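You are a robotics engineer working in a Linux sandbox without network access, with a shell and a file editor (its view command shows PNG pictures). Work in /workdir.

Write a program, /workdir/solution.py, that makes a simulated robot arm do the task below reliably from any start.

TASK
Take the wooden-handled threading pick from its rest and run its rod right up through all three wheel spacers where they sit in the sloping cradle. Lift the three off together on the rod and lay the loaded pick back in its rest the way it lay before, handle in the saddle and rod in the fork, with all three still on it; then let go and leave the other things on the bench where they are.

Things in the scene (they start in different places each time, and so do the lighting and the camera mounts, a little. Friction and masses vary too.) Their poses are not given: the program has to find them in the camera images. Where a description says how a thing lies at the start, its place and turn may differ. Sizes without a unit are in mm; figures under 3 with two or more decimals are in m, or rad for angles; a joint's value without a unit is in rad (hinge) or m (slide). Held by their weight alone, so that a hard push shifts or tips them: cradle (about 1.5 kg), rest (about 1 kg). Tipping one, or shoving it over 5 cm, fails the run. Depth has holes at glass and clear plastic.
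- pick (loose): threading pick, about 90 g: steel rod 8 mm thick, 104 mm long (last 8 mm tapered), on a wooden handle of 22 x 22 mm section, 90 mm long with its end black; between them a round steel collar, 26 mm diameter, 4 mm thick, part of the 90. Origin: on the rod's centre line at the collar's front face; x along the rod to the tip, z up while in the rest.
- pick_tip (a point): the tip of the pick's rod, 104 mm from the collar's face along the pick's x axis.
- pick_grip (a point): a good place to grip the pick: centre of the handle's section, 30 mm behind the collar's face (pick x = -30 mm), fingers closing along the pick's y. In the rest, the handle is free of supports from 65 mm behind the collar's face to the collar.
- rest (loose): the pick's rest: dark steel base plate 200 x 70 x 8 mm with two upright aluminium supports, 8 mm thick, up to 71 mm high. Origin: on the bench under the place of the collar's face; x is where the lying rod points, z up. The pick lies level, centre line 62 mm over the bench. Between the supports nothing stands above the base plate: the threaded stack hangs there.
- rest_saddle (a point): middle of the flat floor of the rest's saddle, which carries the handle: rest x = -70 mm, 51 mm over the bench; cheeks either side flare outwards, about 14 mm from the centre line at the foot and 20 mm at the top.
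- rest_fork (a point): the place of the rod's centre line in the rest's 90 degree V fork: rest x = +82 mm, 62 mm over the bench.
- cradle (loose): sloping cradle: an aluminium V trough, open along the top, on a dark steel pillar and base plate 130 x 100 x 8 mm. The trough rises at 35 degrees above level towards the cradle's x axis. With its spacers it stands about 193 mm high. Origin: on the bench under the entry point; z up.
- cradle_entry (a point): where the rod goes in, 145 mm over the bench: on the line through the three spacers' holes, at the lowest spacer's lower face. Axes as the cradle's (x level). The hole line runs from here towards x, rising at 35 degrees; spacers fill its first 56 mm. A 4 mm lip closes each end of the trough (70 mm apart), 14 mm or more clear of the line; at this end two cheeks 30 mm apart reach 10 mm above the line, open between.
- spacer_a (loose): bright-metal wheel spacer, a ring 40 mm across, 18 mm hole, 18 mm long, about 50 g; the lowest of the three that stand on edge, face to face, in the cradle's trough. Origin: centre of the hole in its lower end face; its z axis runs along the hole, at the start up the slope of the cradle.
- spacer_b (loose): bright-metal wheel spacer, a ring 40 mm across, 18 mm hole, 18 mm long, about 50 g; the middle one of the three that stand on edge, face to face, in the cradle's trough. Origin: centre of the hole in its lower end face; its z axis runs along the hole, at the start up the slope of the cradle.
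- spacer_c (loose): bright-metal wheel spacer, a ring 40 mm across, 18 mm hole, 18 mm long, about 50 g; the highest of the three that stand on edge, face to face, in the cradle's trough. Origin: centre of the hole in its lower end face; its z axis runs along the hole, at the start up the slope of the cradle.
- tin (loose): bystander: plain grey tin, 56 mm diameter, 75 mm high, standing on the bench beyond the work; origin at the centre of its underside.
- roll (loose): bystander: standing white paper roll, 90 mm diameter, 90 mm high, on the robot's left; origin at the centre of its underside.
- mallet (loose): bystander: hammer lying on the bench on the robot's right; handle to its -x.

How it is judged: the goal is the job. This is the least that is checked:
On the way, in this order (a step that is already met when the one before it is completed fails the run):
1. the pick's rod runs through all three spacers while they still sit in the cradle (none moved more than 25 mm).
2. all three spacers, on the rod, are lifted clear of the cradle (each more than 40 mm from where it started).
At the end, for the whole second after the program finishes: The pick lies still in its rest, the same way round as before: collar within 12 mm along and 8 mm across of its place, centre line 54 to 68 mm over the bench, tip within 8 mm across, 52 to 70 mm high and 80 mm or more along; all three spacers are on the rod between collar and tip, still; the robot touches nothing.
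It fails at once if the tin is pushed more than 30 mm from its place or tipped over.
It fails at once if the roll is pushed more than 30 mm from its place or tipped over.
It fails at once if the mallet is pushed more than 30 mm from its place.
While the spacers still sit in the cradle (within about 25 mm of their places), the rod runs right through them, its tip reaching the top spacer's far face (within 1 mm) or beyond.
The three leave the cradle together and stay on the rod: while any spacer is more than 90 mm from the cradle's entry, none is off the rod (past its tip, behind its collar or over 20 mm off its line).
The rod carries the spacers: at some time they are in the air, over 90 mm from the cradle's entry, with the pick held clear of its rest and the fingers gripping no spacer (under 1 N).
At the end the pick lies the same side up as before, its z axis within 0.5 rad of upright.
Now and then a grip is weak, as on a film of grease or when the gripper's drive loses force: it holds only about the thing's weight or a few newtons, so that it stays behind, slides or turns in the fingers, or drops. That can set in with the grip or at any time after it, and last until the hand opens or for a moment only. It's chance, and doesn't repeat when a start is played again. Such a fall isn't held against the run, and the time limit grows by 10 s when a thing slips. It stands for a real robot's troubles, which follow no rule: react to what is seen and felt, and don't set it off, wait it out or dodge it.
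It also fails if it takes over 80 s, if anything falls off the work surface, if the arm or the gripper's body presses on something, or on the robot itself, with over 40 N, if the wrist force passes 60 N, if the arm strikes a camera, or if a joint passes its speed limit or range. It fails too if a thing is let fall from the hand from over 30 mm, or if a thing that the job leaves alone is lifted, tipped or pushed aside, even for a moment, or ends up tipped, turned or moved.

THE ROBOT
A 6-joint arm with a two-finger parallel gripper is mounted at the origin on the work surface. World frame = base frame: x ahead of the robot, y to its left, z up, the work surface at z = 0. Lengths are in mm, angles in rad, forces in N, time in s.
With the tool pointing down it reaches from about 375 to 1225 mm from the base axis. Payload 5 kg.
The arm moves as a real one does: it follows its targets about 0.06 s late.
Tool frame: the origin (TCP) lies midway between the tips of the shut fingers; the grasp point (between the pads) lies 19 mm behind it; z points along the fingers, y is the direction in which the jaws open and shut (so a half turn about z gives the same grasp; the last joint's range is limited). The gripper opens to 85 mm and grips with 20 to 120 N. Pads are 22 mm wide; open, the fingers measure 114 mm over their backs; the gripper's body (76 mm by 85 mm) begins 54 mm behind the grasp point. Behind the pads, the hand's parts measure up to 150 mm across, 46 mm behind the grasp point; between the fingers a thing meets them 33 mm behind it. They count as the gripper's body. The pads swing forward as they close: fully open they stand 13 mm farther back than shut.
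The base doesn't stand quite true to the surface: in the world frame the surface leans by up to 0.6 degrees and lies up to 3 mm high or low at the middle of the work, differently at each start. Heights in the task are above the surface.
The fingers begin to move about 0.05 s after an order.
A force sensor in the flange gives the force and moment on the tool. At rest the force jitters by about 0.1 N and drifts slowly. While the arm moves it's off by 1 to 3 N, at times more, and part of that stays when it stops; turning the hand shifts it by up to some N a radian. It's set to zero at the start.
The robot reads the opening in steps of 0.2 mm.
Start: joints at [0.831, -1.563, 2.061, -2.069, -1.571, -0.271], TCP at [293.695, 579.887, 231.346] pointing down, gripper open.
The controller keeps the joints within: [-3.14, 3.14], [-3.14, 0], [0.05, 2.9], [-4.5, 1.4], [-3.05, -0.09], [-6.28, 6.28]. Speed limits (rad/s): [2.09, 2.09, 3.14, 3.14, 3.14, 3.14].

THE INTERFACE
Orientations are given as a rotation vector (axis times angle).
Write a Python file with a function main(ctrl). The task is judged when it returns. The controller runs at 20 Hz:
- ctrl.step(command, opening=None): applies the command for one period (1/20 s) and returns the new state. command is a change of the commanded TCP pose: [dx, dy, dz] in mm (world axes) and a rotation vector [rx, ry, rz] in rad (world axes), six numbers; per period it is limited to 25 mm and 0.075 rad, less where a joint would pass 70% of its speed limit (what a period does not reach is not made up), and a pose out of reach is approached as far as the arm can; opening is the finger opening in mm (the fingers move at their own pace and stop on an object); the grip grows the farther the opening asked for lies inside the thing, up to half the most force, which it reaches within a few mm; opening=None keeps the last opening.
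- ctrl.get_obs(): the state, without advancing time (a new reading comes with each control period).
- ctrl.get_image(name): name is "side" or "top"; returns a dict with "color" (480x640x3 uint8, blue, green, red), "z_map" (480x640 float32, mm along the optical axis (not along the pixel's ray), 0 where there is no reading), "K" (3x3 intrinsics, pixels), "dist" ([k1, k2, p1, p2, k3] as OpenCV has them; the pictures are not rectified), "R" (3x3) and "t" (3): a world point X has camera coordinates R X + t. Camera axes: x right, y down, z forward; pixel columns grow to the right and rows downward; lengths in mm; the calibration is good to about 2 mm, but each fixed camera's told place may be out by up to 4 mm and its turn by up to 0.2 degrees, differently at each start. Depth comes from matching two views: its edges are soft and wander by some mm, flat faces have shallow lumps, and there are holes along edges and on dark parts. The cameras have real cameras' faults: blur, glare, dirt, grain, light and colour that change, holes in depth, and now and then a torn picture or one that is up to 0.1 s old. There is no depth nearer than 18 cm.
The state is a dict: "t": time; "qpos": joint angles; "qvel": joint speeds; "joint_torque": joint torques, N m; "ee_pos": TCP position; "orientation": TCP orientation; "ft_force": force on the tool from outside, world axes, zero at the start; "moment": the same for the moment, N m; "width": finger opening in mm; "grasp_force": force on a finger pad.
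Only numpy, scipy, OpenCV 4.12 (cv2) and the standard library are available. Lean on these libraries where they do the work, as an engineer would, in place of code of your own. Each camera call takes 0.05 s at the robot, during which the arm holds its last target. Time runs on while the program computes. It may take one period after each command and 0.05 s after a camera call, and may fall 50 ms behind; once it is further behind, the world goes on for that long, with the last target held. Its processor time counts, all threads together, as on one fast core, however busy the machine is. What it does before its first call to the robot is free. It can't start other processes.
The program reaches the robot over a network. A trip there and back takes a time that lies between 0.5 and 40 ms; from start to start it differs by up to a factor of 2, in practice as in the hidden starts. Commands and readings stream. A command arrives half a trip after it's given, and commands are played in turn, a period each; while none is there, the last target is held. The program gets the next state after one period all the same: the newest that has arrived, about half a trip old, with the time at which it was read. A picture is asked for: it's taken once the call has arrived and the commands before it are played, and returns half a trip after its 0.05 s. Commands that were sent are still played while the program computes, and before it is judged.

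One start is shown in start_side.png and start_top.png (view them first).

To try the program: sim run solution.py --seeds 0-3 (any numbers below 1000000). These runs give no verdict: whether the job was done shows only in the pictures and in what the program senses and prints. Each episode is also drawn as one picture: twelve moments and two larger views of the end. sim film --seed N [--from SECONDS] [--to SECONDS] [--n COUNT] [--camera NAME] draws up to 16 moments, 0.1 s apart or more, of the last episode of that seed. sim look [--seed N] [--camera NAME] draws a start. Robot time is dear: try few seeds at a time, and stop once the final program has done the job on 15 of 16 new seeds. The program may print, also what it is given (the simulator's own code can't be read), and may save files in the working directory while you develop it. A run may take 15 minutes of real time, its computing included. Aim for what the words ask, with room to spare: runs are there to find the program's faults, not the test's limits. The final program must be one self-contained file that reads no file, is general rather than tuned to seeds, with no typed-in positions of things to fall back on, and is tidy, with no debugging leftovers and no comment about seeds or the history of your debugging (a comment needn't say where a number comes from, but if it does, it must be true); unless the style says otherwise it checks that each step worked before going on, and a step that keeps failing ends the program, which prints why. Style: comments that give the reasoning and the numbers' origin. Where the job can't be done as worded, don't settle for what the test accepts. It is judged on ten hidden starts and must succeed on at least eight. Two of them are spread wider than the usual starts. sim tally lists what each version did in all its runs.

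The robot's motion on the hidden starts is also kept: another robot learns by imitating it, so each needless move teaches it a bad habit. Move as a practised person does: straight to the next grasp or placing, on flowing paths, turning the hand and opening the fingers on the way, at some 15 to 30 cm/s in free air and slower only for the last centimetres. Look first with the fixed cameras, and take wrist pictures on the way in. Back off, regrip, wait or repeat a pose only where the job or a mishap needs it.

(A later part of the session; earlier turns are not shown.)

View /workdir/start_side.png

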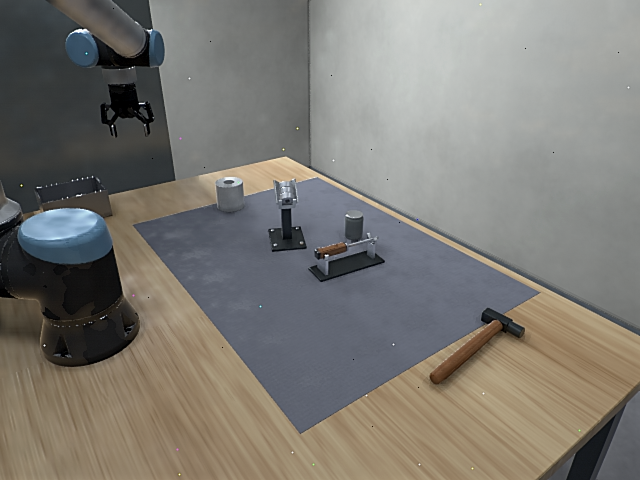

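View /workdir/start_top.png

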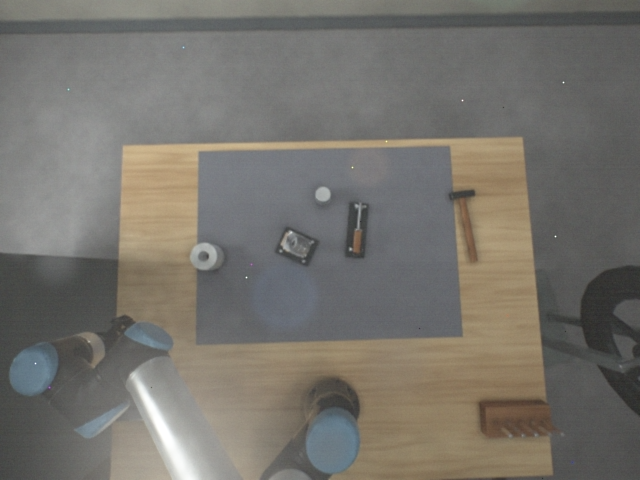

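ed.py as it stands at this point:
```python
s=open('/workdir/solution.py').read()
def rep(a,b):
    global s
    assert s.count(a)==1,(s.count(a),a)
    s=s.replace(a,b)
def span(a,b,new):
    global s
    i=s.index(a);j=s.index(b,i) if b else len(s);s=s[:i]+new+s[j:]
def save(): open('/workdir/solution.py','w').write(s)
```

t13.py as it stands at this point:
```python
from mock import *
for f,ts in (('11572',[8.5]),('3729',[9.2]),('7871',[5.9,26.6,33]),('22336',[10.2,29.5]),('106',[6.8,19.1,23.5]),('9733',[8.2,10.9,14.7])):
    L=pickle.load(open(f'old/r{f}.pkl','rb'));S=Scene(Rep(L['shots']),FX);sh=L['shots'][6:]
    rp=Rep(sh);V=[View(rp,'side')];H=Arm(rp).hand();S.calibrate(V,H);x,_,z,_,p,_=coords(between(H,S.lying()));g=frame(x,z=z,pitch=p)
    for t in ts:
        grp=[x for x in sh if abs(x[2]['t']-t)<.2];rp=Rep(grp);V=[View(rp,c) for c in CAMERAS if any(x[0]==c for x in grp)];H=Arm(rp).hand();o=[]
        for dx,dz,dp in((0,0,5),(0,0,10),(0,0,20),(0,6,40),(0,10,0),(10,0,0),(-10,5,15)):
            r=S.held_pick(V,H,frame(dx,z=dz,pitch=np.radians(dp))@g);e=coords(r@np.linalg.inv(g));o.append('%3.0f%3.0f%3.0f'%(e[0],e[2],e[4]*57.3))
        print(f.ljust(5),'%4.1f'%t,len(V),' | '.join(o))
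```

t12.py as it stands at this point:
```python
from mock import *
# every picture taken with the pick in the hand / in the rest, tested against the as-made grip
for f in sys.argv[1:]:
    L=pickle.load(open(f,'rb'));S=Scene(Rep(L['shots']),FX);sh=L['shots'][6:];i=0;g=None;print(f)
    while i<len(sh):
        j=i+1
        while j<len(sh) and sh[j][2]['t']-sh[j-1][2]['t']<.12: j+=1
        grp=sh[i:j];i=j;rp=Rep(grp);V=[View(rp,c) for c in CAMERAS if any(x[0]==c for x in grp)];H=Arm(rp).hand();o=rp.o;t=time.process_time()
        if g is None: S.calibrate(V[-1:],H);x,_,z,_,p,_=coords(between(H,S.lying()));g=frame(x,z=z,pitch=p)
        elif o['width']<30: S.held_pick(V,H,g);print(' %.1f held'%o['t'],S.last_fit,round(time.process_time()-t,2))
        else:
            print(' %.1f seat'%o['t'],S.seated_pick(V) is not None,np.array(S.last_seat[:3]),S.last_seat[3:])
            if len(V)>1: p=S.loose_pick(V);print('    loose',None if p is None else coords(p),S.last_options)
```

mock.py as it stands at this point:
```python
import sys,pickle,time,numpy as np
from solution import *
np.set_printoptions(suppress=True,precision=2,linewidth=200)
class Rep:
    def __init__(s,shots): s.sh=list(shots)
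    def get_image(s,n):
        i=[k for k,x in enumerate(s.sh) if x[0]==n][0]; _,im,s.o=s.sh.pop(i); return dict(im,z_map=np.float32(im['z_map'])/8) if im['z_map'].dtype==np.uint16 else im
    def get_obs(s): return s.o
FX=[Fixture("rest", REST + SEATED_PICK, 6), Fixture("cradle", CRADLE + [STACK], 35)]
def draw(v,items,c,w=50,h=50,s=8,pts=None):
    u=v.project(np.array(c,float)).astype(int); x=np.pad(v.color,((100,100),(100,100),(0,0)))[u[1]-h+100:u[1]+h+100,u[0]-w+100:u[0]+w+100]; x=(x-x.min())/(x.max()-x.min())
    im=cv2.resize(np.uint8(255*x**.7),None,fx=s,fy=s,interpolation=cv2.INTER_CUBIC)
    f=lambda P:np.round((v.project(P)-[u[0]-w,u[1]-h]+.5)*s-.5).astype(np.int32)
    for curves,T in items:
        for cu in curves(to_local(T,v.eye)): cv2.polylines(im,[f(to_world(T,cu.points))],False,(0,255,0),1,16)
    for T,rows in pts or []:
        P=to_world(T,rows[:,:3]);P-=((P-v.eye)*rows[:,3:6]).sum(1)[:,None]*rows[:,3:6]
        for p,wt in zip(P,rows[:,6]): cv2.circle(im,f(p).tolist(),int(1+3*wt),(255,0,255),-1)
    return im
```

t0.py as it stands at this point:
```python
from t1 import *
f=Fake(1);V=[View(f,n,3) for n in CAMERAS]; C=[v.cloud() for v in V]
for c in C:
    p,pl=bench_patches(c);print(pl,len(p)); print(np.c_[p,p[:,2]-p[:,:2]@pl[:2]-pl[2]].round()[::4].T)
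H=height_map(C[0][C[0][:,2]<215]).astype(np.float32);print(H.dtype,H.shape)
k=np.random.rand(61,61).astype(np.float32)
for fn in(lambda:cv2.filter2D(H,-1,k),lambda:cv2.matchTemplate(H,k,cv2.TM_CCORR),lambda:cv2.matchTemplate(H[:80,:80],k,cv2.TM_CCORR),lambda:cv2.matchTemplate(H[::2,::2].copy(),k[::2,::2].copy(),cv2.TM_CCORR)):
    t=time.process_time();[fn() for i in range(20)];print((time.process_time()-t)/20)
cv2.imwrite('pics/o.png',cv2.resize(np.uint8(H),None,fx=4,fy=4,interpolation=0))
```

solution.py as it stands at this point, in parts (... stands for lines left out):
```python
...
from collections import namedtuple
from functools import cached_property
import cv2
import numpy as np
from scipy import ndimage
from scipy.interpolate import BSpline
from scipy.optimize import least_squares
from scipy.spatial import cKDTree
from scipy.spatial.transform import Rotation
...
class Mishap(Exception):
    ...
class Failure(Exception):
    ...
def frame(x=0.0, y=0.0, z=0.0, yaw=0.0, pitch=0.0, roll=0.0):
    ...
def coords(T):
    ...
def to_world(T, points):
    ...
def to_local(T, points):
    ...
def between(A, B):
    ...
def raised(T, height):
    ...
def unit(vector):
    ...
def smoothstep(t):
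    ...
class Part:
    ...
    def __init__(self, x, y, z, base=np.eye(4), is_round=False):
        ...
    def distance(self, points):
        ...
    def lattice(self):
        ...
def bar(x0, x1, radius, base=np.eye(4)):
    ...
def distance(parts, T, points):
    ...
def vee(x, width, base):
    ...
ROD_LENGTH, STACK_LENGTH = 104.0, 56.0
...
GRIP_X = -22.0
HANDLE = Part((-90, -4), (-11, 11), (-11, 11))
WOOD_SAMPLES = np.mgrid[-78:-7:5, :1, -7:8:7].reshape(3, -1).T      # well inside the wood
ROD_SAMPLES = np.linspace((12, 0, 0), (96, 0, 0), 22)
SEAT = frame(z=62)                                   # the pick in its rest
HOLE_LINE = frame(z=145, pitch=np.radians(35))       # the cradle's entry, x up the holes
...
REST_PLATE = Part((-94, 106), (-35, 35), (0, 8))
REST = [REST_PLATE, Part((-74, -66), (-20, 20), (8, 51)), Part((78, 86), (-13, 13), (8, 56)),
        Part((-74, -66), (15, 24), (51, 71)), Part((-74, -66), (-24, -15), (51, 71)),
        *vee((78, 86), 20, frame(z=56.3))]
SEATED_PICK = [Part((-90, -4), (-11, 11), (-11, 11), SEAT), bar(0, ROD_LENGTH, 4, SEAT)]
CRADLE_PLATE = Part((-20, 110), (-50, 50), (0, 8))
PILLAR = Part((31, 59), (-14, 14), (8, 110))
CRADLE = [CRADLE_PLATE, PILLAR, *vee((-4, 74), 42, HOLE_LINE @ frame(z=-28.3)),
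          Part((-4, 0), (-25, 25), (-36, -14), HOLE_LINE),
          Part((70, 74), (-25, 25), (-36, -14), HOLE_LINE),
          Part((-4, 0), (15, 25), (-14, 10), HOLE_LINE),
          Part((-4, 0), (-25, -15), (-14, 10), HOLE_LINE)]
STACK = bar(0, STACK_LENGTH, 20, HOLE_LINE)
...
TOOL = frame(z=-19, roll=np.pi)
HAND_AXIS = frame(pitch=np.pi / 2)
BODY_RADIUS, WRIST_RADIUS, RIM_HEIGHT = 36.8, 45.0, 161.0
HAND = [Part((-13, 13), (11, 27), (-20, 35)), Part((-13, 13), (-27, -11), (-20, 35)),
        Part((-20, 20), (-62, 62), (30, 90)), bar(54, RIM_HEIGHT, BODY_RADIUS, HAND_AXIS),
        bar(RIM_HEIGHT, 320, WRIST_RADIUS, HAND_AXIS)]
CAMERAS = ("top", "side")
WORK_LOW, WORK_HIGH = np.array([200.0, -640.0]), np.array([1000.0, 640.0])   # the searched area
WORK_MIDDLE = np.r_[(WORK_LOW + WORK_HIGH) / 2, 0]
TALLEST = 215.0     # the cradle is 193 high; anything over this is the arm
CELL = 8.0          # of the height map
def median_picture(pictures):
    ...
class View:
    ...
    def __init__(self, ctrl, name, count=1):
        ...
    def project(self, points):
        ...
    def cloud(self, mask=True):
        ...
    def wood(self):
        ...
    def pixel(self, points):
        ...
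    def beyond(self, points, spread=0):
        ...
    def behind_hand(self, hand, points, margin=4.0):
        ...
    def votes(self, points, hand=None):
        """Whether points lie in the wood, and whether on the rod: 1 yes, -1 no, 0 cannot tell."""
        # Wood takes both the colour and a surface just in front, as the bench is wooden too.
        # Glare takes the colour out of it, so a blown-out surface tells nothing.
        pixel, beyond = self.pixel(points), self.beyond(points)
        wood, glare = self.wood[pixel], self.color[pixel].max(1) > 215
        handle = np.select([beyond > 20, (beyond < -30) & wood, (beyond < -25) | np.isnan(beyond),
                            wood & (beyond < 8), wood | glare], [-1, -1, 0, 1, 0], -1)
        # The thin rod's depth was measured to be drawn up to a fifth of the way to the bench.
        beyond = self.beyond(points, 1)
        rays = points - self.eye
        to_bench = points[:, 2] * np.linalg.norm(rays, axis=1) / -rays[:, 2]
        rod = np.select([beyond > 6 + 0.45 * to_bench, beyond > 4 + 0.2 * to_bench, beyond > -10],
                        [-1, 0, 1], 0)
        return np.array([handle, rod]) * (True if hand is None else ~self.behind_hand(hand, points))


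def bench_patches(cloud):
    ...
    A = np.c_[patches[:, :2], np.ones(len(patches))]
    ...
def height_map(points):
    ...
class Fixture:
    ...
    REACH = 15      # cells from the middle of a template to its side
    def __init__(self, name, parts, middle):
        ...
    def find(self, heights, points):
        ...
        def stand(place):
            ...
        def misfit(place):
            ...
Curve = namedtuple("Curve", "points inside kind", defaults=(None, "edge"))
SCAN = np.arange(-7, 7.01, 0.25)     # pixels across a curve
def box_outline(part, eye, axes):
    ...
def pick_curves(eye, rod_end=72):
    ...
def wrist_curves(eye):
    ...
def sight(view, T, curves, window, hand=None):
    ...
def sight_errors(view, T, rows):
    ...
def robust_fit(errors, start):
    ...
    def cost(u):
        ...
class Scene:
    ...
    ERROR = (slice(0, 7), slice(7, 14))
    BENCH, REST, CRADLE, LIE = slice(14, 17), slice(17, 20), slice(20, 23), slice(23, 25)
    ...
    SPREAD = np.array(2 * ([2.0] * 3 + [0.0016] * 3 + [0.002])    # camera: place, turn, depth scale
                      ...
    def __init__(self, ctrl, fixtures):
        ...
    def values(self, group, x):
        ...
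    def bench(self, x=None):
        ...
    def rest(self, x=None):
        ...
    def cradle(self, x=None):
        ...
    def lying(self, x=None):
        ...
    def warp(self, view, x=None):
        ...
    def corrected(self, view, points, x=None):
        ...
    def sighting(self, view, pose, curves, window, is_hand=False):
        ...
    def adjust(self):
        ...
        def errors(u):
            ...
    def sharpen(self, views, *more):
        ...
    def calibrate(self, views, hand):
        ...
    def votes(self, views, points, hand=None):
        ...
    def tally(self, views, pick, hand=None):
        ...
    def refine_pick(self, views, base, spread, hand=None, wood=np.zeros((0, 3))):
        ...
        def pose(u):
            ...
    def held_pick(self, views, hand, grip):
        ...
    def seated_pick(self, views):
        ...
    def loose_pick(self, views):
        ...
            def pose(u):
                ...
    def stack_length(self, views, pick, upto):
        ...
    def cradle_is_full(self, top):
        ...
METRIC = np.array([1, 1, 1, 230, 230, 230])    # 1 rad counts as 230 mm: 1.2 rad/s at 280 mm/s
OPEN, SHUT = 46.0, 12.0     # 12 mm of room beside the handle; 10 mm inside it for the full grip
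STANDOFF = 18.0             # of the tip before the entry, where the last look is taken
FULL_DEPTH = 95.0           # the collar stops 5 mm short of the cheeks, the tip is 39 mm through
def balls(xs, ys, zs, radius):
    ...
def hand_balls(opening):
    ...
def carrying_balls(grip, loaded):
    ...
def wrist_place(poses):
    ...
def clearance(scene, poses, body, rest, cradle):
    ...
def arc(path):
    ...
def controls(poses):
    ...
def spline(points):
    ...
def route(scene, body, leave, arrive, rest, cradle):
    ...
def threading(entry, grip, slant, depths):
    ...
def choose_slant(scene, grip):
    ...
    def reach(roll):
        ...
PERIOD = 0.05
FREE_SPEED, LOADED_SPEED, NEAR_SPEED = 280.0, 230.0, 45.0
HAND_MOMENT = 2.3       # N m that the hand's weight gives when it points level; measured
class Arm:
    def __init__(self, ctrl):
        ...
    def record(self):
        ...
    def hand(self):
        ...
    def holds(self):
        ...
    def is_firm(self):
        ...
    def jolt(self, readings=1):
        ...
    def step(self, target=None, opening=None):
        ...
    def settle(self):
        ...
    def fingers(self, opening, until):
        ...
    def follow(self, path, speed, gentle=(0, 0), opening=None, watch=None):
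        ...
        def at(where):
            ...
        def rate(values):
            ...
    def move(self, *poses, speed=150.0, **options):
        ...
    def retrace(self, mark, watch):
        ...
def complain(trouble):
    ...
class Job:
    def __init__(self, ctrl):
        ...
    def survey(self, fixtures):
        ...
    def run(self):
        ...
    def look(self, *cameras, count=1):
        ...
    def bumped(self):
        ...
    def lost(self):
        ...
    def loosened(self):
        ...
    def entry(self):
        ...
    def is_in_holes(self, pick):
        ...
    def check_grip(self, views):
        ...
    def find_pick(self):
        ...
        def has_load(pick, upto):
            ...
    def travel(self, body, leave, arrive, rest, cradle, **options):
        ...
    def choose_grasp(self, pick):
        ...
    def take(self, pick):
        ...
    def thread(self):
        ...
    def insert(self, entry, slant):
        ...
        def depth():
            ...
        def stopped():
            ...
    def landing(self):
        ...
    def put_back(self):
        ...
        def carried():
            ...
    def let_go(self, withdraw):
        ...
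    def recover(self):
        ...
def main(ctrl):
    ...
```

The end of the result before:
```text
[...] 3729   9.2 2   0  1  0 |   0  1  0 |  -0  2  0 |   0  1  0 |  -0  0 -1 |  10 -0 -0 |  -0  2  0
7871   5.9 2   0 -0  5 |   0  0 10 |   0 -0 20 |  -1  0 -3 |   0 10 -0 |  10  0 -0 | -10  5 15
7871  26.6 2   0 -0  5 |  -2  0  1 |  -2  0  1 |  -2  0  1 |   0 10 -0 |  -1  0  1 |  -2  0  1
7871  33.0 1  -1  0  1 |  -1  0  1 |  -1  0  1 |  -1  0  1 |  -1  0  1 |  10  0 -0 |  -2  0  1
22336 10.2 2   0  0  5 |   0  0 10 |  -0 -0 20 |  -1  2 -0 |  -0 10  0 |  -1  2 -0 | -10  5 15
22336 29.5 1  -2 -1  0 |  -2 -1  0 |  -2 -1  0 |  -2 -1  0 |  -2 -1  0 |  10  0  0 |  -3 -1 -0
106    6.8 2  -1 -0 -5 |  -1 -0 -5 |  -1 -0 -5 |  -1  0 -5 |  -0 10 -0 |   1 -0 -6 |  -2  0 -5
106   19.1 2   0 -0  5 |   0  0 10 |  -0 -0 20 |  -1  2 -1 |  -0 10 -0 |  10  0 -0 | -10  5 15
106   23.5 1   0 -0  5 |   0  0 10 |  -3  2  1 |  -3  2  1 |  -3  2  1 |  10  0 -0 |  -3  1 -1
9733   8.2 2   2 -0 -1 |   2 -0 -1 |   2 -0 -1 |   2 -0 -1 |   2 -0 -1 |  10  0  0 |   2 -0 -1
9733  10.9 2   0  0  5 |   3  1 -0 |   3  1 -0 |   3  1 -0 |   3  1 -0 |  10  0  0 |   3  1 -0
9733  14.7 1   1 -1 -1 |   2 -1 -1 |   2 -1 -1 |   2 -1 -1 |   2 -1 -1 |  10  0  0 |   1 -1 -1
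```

```bash
cd /workdir; python3 - <<'E'
from ed import *
rep("up to a fifth of the way","up to a sixth of the way")
rep("[beyond > 6 + 0.45 * to_bench, beyond > 4 + 0.2 * to_bench, beyond > -10]","[beyond > 8 + to_bench / 5, beyond > 4 + to_bench / 6, beyond > -10]")
save()
E
python3 t13.py;python3 t12.py old/r{11572,3729,7871,22336,106,9733}.pkl | grep held | cut -c1-30 | tr '\n' ' '; cat solution.py wrap.py > dev.py; sim run dev.py --seeds 0,2,11,15,19,34 2>&1 | cut -c1-330
```

```text
11572  8.5 2  -0  0  5 |   2 -1 -2 |   2 -1 -2 |   3 -1 -2 |   2 -1 -2 |  10  0 -0 |   2 -1 -2
3729   9.2 2   0  1  0 |   0  1  0 |  -0  2  0 |   0  1  0 |  -0  0 -1 |  10 -0 -0 |  -0  2  0
7871   5.9 2   0 -0  5 |   0  0 10 |  -1  0 -3 |  -0  0 -2 |   0 10 -0 |  10  0 -0 |  -2  1 -3
7871  26.6 2   0 -0  5 |  -2 -0  1 |  -2 -0  1 |  -2  0  1 |   0 10 -0 |  -1  0  1 |  -2  0  1
7871  33.0 1  -1  0  1 |  -1  0  1 |  -1  0  1 |  -1  0  1 |  -1  0  1 |  10  0 -0 |  -2  0  1
22336 10.2 2   0  0  5 |   0  0 10 |  -1  2 -1 |  -1  2 -1 |  -0 10  0 |  -1  2 -1 |  -2  2 -2
22336 29.5 1  -2 -1  0 |  -2 -1  0 |  -2 -1  0 |  -2 -1  2 |  -2 -1  0 |  10  0  0 |  -3 -1  0
106    6.8 2  -0 -1 -6 |  -1 -0 -6 |  -2 -0 -6 |   0 -0 -6 |   0 -0 -6 |   1 -1 -6 |  -2  0 -6
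106   19.1 2   0 -0  5 |   0  0 10 |  -2  1 -3 |  -2  1 -2 |  -0 10 -0 |  10  0 -0 |  -4  3 -4
106   23.5 1  -3  2  1 |  -3  2  1 |  -3  2  1 |  -3  2  1 |  -3  2  1 |  10  0 -0 |  -3  1 -1
9733   8.2 2   2 -0 -1 |   2 -0 -1 |   2 -0 -1 |   2 -0 -1 |   2 -0 -1 |  10  0  0 |   2 -0 -1
9733  10.9 2   3  1 -0 |   3  1 -0 |   3  1 -0 |   3  1 -0 |   3  1 -0 |  10  0  0 |   3  1 -0
9733  14.7 1   1 -1 -1 |   2 -1 -1 |   2 -1 -1 |   2 -1 -1 |   2 -1 -1 |  10  0  0 |   1 -1 -1
 8.5 held [56, 4] 0.01  11.8 held [38, 4] 0.01  9.2 held [59, 4] 0.01  12.4 held [37, 3] 0.01  5.9 held [45, 2] 0.01  8.6 held [36, 3] 0.01  10.2 held [18, 12, array([ 3.  19.3 held [6, 41, array([ 1.7  26.6 held [72, 7] 0.01  33.0 held [22, 0] 0.0  10.2 held [62, 5] 0.01  13.4 held [13, 17, array([-16  25.0 held [22, 12, array([-8.  29.5 held [30, 0] 0.01  6.8 held [39, 8, array([ 1.32  8.9 held [37, 4] 0.0  12.3 held [28, 16, array([ 0.  14.0 held [30, 11, array([-0.  19.1 held [53, 4] 0.01  23.5 held [32, 0] 0.0  8.2 held [75, 3] 0.01  10.9 held [57, 1] 0.01  14.7 held [21, 0] 0.0 seed 0: ran (17.67 s, 1.12 s of it while the program computed)
  peaks (forces smoothed over 0.04 s; joint_speed as a share of its limit): {'wrist_N': 3.86, 'joint_speed': 0.32}
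  printed:
     cal entry moved [ 0.27  1.26 -0.06] [5]
     cal entry moved [ 0.72 -0.08 -0.11] [6, 9]
     held [67, 6]
     slant [0. 4. 0.] grip [20.82  0.    0.24  0.   -0.    0.  ] cradle [ 579.83 -274.1     1.17] rest [539.38 308.68   0.16]
     held [27, 2]
     seated True [array([-3.78]), array([1.62]), array([0.38]), array([46]), array([3])]
     stack 66.0
    Done: the pick lies in its rest with the three spacers on its rod.
     dips [] 0
    LOG /workdir/data/r7871.pkl [('take', 0), ('cal', 4.0), ('cal', 8.1), ('insert', 8.1), ('put_back', 10.0), ('let_go', 15.2), ('find_pick', 16.1)]
seed 2: ran (21.31 s, 1.5 s of it while the program computed)
  peaks (forces smoothed over 0.04 s; joint_speed as a share of its limit): {'wrist_N': 5.6, 'joint_speed': 0.41}
  printed:
     cal entry moved [-2.11  2.96 -0.05] [7]
     cal entry moved [ 0.3  -0.52 -0.29] [6, 12]
     held [55, 6]
     slant [0. 4. 0.] grip [18.31  0.   -1.51  0.   -0.    0.  ] cradle [ 441.01 -262.29    0.91] rest [595.73 162.17  -0.32]
     held [33, 0]
     seated True [array([-0.24]), array([1.28]), array([-0.8]), array([50]), array([1])]
     stack 44.0
     seated True [array([-0.27]), array([0.16]), array([-1.11]), array([105]), array([1])]
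     stack 52.0
    Done: the pick lies in its rest with the three spacers on its rod.
     dips [] 0
    LOG /workdir/data/r21199.pkl [('take', 0), ('cal', 4.5), ('cal', 8.4), ('insert', 8.4), ('put_back', 10.4), ('let_go', 15.2), ('find_pick', 16.0)]
seed 11: ran (17.15 s, 1.0 s of it while the program computed)
  peaks (forces smoothed over 0.04 s; joint_speed as a share of its limit): {'wrist_N': 20.5, 'joint_speed': 0.45}
  printed:
     cal entry moved [-1.4  -2.32 -0.28] [6]
     cal entry moved [ 1.5   1.03 -3.02] [6, 11]
     held [43, 15, array([-2.86,  7.33, -5.72]), array([-3.19,  7.01, -5.52]), 42, 9]
     slant [0. 4. 0.] grip [24.15  0.   -1.41  0.    0.    0.  ] cradle [ 455.62 -198.91    0.99] rest [501.01 259.97  -0.26]
     held [24, 0]
     seated True [array([0.3]), array([-1.85]), array([0.82]), array([40]), array([0])]
     stack 58.0
    Done: the pick lies in its rest with the three spacers on its rod.
     dips [] 0
    LOG /workdir/data/r15644.pkl [('take', 0), ('cal', 3.9), ('cal', 7.7), ('insert', 7.7), ('put_back', 9.9), ('let_go', 14.8), ('find_pick', 15.6)]
seed 15: ran (16.12 s, 0.87 s of it while the program computed)
  peaks (forces smoothed over 0.04 s; joint_speed as a share of its limit): {'wrist_N': 4.57, 'joint_speed': 0.39}
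  printed:
     cal entry moved [-2.43 -0.73 -0.09] [10]
     cal entry moved [ 0.86 -0.22 -0.71] [5, 8]
     held [63, 5]
     slant [0. 4. 0.] grip [22.52  0.   -1.61  0.    0.    0.  ] cradle [ 644.94 -155.6     1.33] rest [508.61  39.1   -0.11]
     held [28, 0]
     seated True [array([-0.86]), array([0.28]), array([-0.95]), array([48]), array([2])]
     stack 62.0
    Done: the pick lies in its rest with the three spacers on its rod.
     dips [] 0
    LOG /workdir/data/r5171.pkl [('take', 0), ('cal', 4.5), ('cal', 7.6), ('insert', 7.6), ('put_back', 9.6), ('let_go', 13.7), ('find_pick', 14.6)]
seed 19: ran (16.27 s, 0.92 s of it while the program computed)
  peaks (forces smoothed over 0.04 s; joint_speed as a share of its limit): {'wrist_N': 4.11, 'joint_speed': 0.38}
  printed:
     cal entry moved [-0.72  1.46  0.05] [13]
     cal entry moved [-0.84  0.05  0.94] [5, 9]
     held [50, 8, array([-2.79,  7.07, -2.86]), array([-3.79,  4.36, -2.76]), 50, 4]
     slant [0. 4. 0.] grip [20.4   0.   -0.45  0.   -0.    0.  ] cradle [427.04  94.66   1.2 ] rest [ 535.56 -235.12    0.03]
     held [36, 2]
     seated True [array([-3.05]), array([1.27]), array([0.1]), array([47]), array([1])]
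     stack 68.0
    Done: the pick lies in its rest with the three spacers on its rod.
     dips [] 0
    LOG /workdir/data/r13797.pkl [('take', 0), ('cal', 5.3), ('cal', 7.9), ('insert', 7.9), ('put_back', 10.0), ('let_go', 13.9), ('find_pick', 14.7)]
seed 34: ran (16.25 s, 0.69 s of it while the program computed)
  peaks (forces smoothed over 0.04 s; joint_speed as a share of its limit): {'wrist_N': 21.75, 'joint_speed': 0.4}
  printed:
     cal entry moved [-0.11  1.16 -0.59] [8]
     cal entry moved [ 0.08 -0.91 -2.1 ] [5, 8]
     held [76, 3]
     slant [0. 4. 0.] grip [20.91  0.   -0.55  0.   -0.    0.  ] cradle [ 578.62 -120.04    1.8 ] rest [551.37 123.53   0.28]
     held [33, 3]
     seated True [array([-0.25]), array([0.79]), array([-0.05]), array([42]), array([7])]
     stack 72.0
    Done: the pick lies in its rest with the three spacers on its rod.
     dips [] 0
    LOG /workdir/data/r20424.pkl [('take', 0), ('cal', 4.0), ('cal', 7.4), ('insert', 7.4), ('put_back', 9.4), ('let_go', 13.8), ('find_pick', 14.7)]
seed 0 drawn, picture: /workdir/pics/film_21_0.png
seed 2 drawn, picture: /workdir/pics/film_21_2.png
seed 11 drawn, picture: /workdir/pics/film_21_11.png
seed 15 drawn, picture: /workdir/pics/film_21_15.png
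seed 19 drawn, picture: /workdir/pics/film_21_19.png
seed 34 drawn, picture: /workdir/pics/film_21_34.png
6 run
```

```bash
cd /workdir; python3 pl.py data/r15644.pkl data/r20424.pkl data/r21199.pkl; cat > t14.py <<'E'
from mock import *
rows=[]
for f in sys.argv[1:]:
    L=pickle.load(open(f,'rb'));S=Scene(Rep(L['shots']),FX);sh=L['shots'][6:];rr=[];S0=S.x.copy()
    rp=Rep(sh);V1=[View(rp,'side')];H1=Arm(rp).hand();S.calibrate(V1,H1);x,_,z,_,p,_=coords(between(H1,S.lying()));g=frame(x,z=z,pitch=p)
    V=[View(rp,c) for c in CAMERAS];H=Arm(rp).hand();S.calibrate(V,H);print(f,(S0/S.SPREAD)[:17],'\n',(S.x/S.SPREAD)[:17],coords(g),coords(between(H1,S.lying())))
    for v in S.views:
        W=S.warp(v);rr.append(draw(v,[(lambda e:box_outline(CRADLE_PLATE,e,(0,1))+[Curve(to_world(HOLE_LINE,np.c_[np.full(30,x),9*np.cos(np.arange(30)/4.5),9*np.sin(np.arange(30)/4.5)])) for x in(0,55)],W@S.cradle())],to_world(S.cradle(),[45,0,80]),30,50,5,[(W@p(S.x),r) for vv,p,r in S.fixture_sightings if vv is v]))
    for (v,pose,r),HH in zip(S.wrist_sightings,(H1,H,H)):
        W=S.warp(v);rr.append(draw(v,[(wrist_curves,W@HH),(lambda e:pick_curves(e,104),W@HH@g)],to_world(HH,[15,0,75]),42,50,5,[(W@HH,r)]))
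    rows.append(np.hstack(rr))
cv2.imwrite('pics/o.png',np.vstack(rows))
E
python3 t14.py data/r15644.pkl data/r20424.pkl data/r13797.pkl
```

View /workdir/pics/pl.png

View /workdir/pics/o.png

```text
data/r15644.pkl [-0.73  0.49 -0.17 -0.74 -0.71 -0.57 -0.33  0.74 -0.49  0.04 -0.04  0.45  0.7   0.28 -0.13  0.3  -0.49] 
 [-1.41 -0.19  0.86 -0.19 -1.14 -0.66 -0.17  0.57 -0.78  0.8   0.87  0.44  0.73  0.87 -1.31  0.37 -0.47] [24.12  0.   -1.31  0.    0.    0.  ] [24.06  1.61 -2.51 -0.    0.   -0.  ]
data/r20424.pkl [-0.94 -0.76  0.21 -0.16  0.32 -1.1  -0.49  0.92  0.75 -0.69 -0.25 -1.2   0.22 -0.85 -0.48 -0.23  0.14] 
 [-1.04 -1.1   0.89 -0.3   0.69 -1.68 -0.3   1.45  0.88  0.07 -0.05 -0.55 -0.49 -0.25 -1.45 -0.36  0.31] [20.9   0.   -0.49  0.   -0.    0.  ] [21.86  1.87 -1.85 -0.   -0.    0.  ]
data/r13797.pkl [ 0.3  -0.4  -0.    0.09  0.68  0.   -0.18 -0.29  0.41 -0.39  0.32 -0.5  -0.26  0.48 -0.39  0.93  0.89] 
 [ 0.77  0.08  0.08 -0.18  1.11  0.2  -0.26  0.52  0.94 -0.62  0.17 -0.28 -0.05  0.44 -0.41  0.85  0.84] [20.47  0.   -0.47  0.   -0.    0.  ] [19.92 -0.84 -0.1   0.   -0.    0.  ]
```

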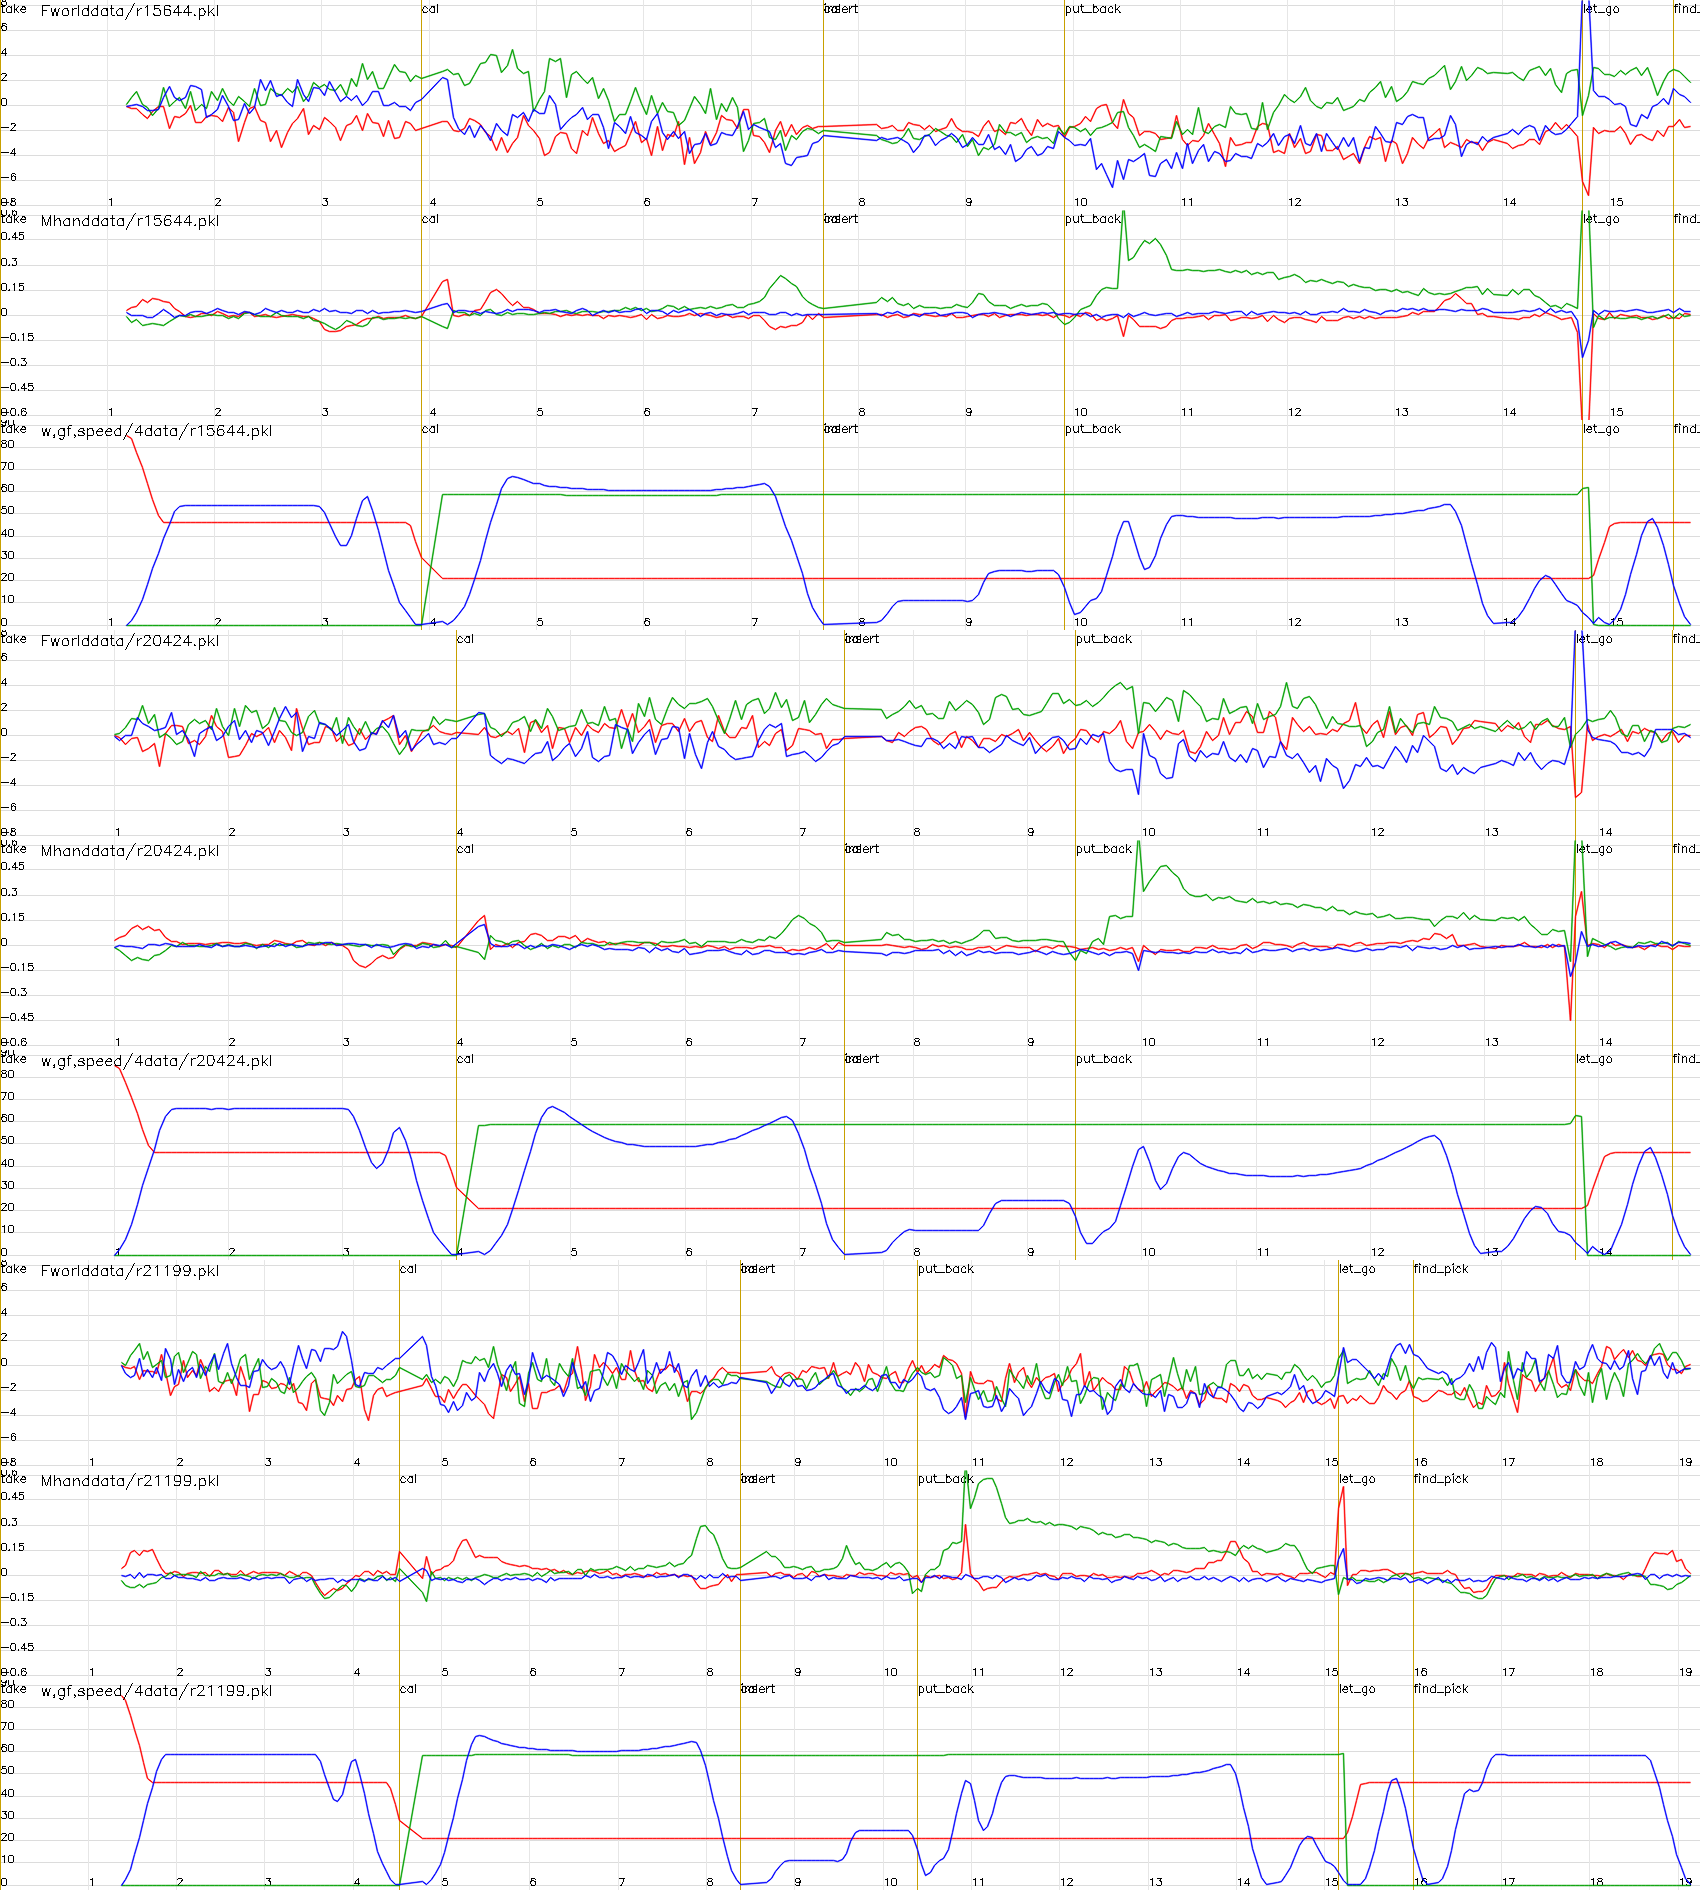

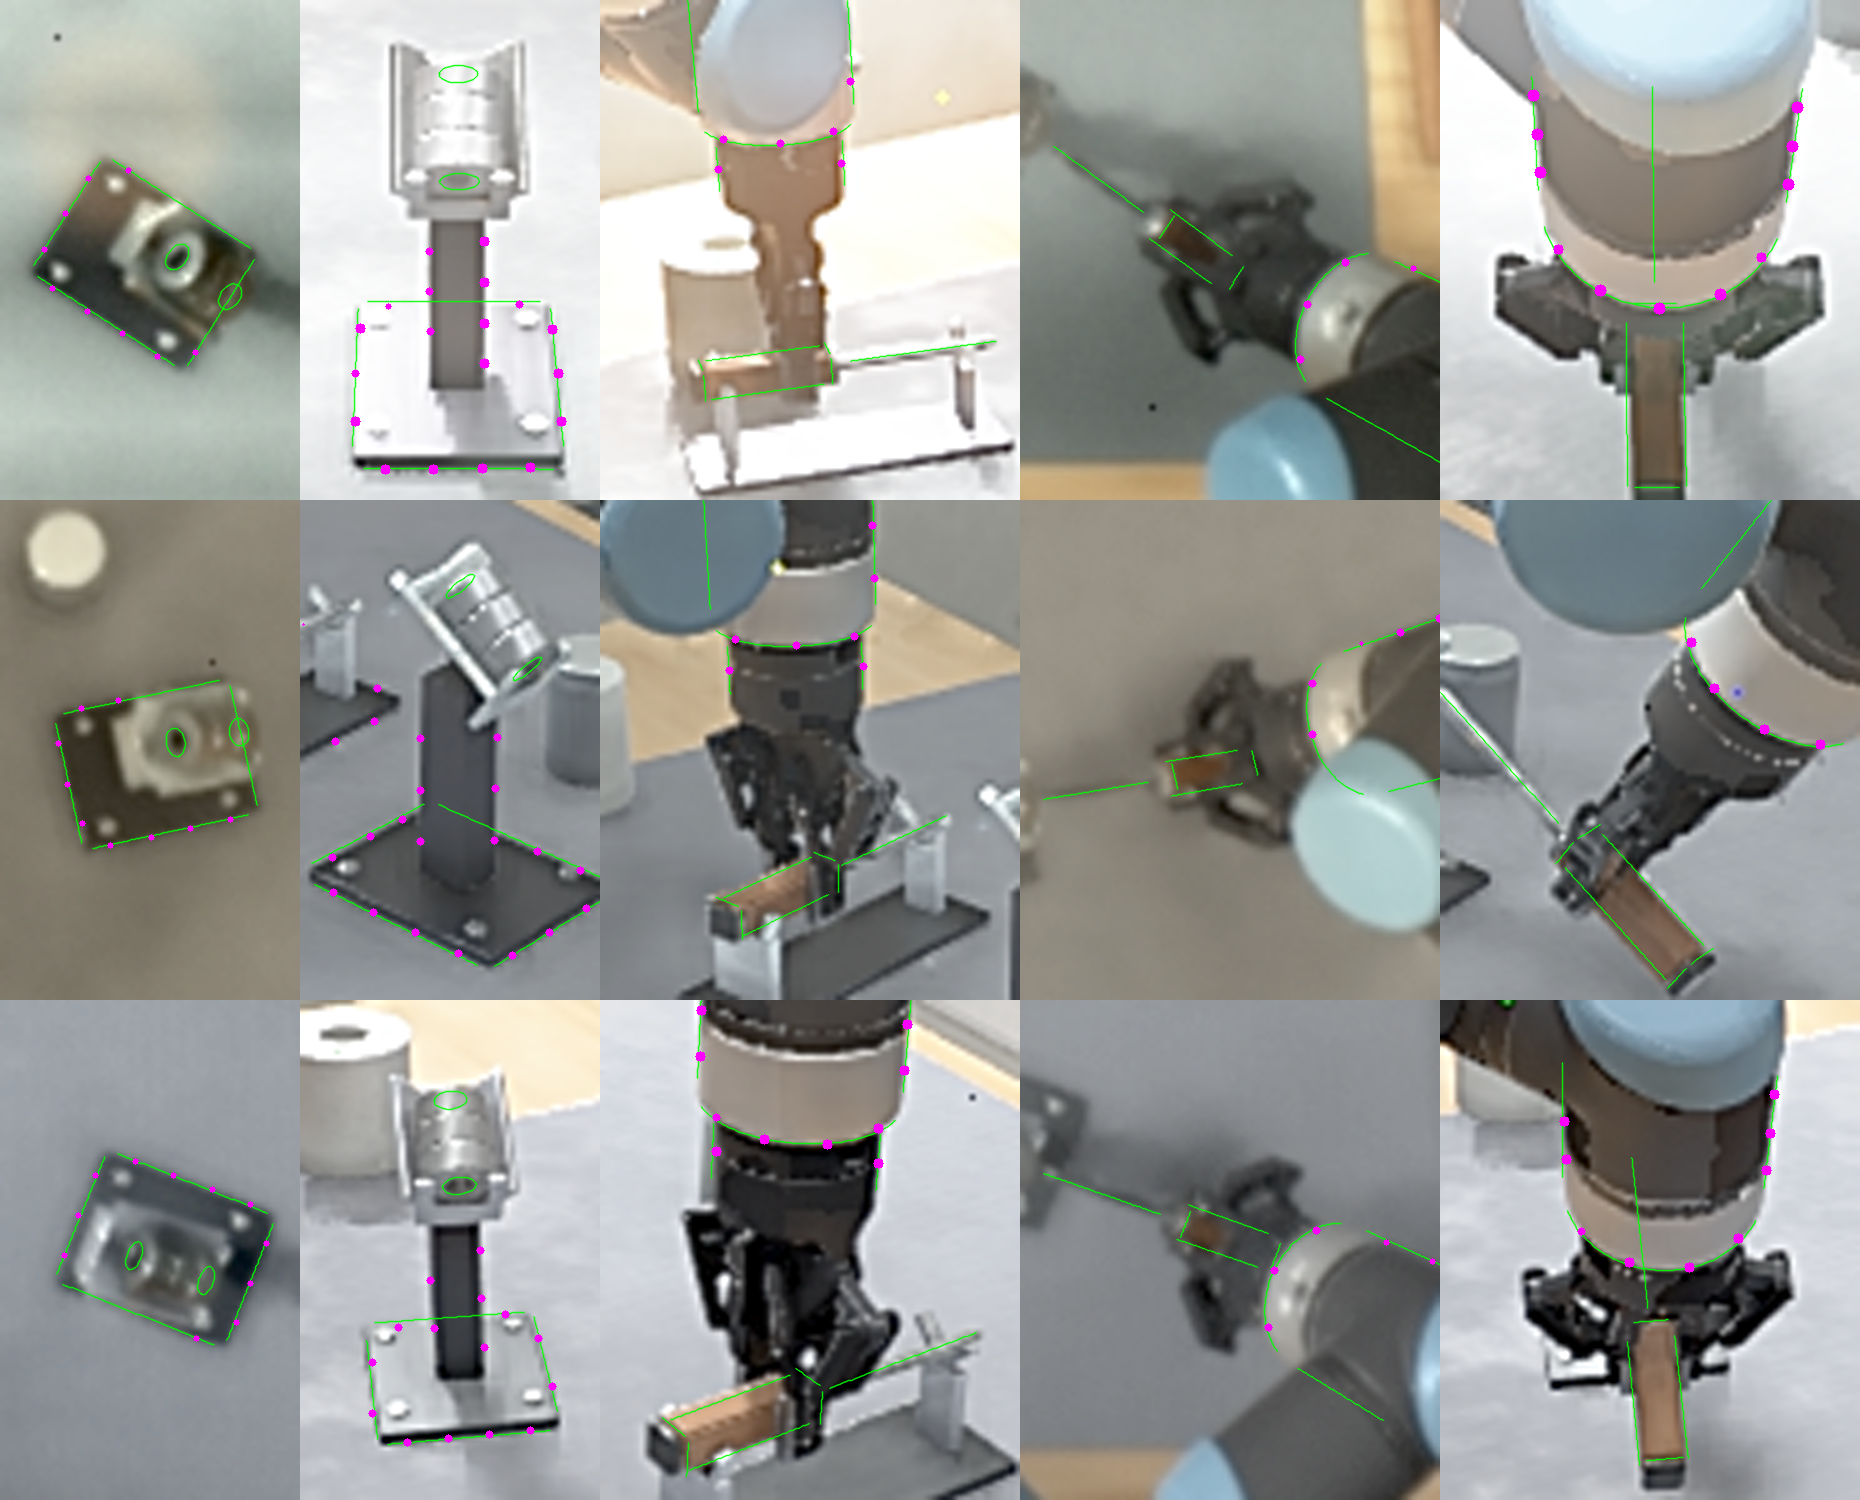

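```bash
cd /workdir; cat > t15.py <<'E'
from mock import *
import glob
for f in sorted(glob.glob('data/r*.pkl')):
    L=pickle.load(open(f,'rb'));S=Scene(Rep(L['shots']),FX);sh=L['shots'][6:]
    rp=Rep(sh);V1=[View(rp,'side')];H1=Arm(rp).hand();S.calibrate(V1,H1)
    V=[View(rp,c) for c in CAMERAS];H=Arm(rp).hand();S.calibrate(V,H);x,_,z,_,p,_=coords(between(H1,S.lying()));g=frame(x,z=z,pitch=p)
    vo=S.votes(V,to_world(H@g,WOOD_SAMPLES),H)[:,0];vr=S.votes(V,to_world(H@g,ROD_SAMPLES),H)[:,1];print(f)
    for k in(0,1): print('  ',' '.join(''.join('-.+'[q+1] for q in r) for r in vo[k].reshape(-1,3)),''.join('-.+'[q+1] for q in vr[k]))
    View(rp,'side');v=View(rp,'side');T=S.warp(v)@S.seated_pick([v]);m=to_world(T,np.outer(np.arange(1,78,3),(1,0,0)))-(0,0,5);a=unit(np.cross(T[:3,0],T[:3,3]-v.eye))
    for d in(-12,12): print('    ',np.nan_to_num(v.beyond(m+d*a),nan=-99).round().astype(int))
E
python3 t15.py
```

```text
data/r13797.pkl
   ... ... ... ... ... ... ... ... ... ... ... +.. +.. --. --+ ++++++++++++++++++++++
   --+ -++ +++ +++ +++ +++ +++ +++ +++ ++. ... ... ... ... ... ......................
     [  8   0  -2 -12  -7 -16 -12 -17 -16 -13 -12 -18 -18 -10 -19 -16 -15 -16 -13 -13 -14  -9   7  11  13   7]
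     [-18 -17 -17 -17 -16 -20 -21 -17 -22 -20 -16 -21 -21 -14 -19 -20 -16 -22 -19 -18 -18  25 -99  74  97 -99]
data/r15644.pkl
   ... ... ... ... ... ... ... ... ... +-. +-- ++- .++ --+ --- ++++++++++++++++++++++
   --- -++ +++ +++ +++ +++ ++. ... ... ... ... ... ... ... ... ......................
     [ 36  -4  -9 -13 -12  -9  -9  -8  -4 -14 -13 -15 -11 -16 -17 -18 -19 -13   4 -99  88  99 102  90 -99  20]
     [-16 -19 -19 -17 -10 -10  -8 -13  -6 -12 -12 -14  -7 -12 -13 -13 -15  -4  14 -99 126 121 -99 -99 -99  18]
data/r20424.pkl
   ... ... ... ... ... ... ... ... ... +.. .+. +++ -++ -++ --+ ++++++++++++++++++++++
   +++ +++ +++ +++ +++ +++ +++ +++ ... ... ... ... ... ... ... ..++++++++++++++++++++
     [ -3   1  -8 -10 -11 -16 -18 -20 -19 -16 -18 -22 -19 -21 -23 -19 -21 -23 -25 -27 -21 -16 -18 -17  -1  -3]
     [-11 -10 -13 -13 -16 -18 -21 -18 -20 -25 -19 -21 -25 -15 -17 -22 -17 -13 -15  -8 -17 -19 -12 -99 -99  23]
data/r21199.pkl
   ... ... ... ... ... ... ... ... ... ++. ++. -++ -++ -++ --+ ++++++++++++++++++++++
   -++ +++ +++ +++ +++ +++ +++ ++. ... ... ... ... ... ... ... ......................
     [ 10   6  -4   2   7   9   8  -7 -10  -9  -8  -8  -4  -5 -12 -14 -13 -10 -99  84 107 107  92 106  66  22]
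     [ -4 -14 -10 -12 -11 -12 -17 -16 -14 -16  -3  -8  -7  -6  -9  -7  -4  28  65 116 155 164 164 163 146  89]
data/r5171.pkl
   ... ... ... ... ... ... ... ... ... +.. ... +++ .++ -++ --+ ++++++++++++++++++++++
   --+ +++ +++ .++ +++ +++ +++ +++ ++. +.. ... ... ... ... ... ........+++++.........
     [  6  -5 -13 -16 -19 -14 -20 -16 -19 -18 -16 -14 -18 -18 -19 -19 -13 -24 -18 -11   5 -99  74  81  63  25]
     [-14 -13 -13 -12 -21 -20 -19 -20 -20 -17 -24 -21 -13 -19 -20  -9 -11 -13 -17 -14 -99 109 135 134 110 -99]
data/r7871.pkl
   ... ... ... ... ... ... ... ... ... ... ... .+. -++ --+ --+ ++++++++++++++++++++++
   -++ +++ +++ +++ +++ +++ +++ +++ ++. ... ... ... ... ... ... ........++++++++++++++
     [ 18   5  -3 -11 -13 -14 -15  -8 -10 -16 -24 -12 -14 -14 -19 -11 -13 -16 -18 -10 -12  -7 -99  52  50  39]
     [  5  -7  -9 -11  -7 -13 -13 -15 -15  -4 -12 -14 -18 -12 -14 -16 -19 -13 -17 -19  -7 -99 -99 -99 -99 -99]
```

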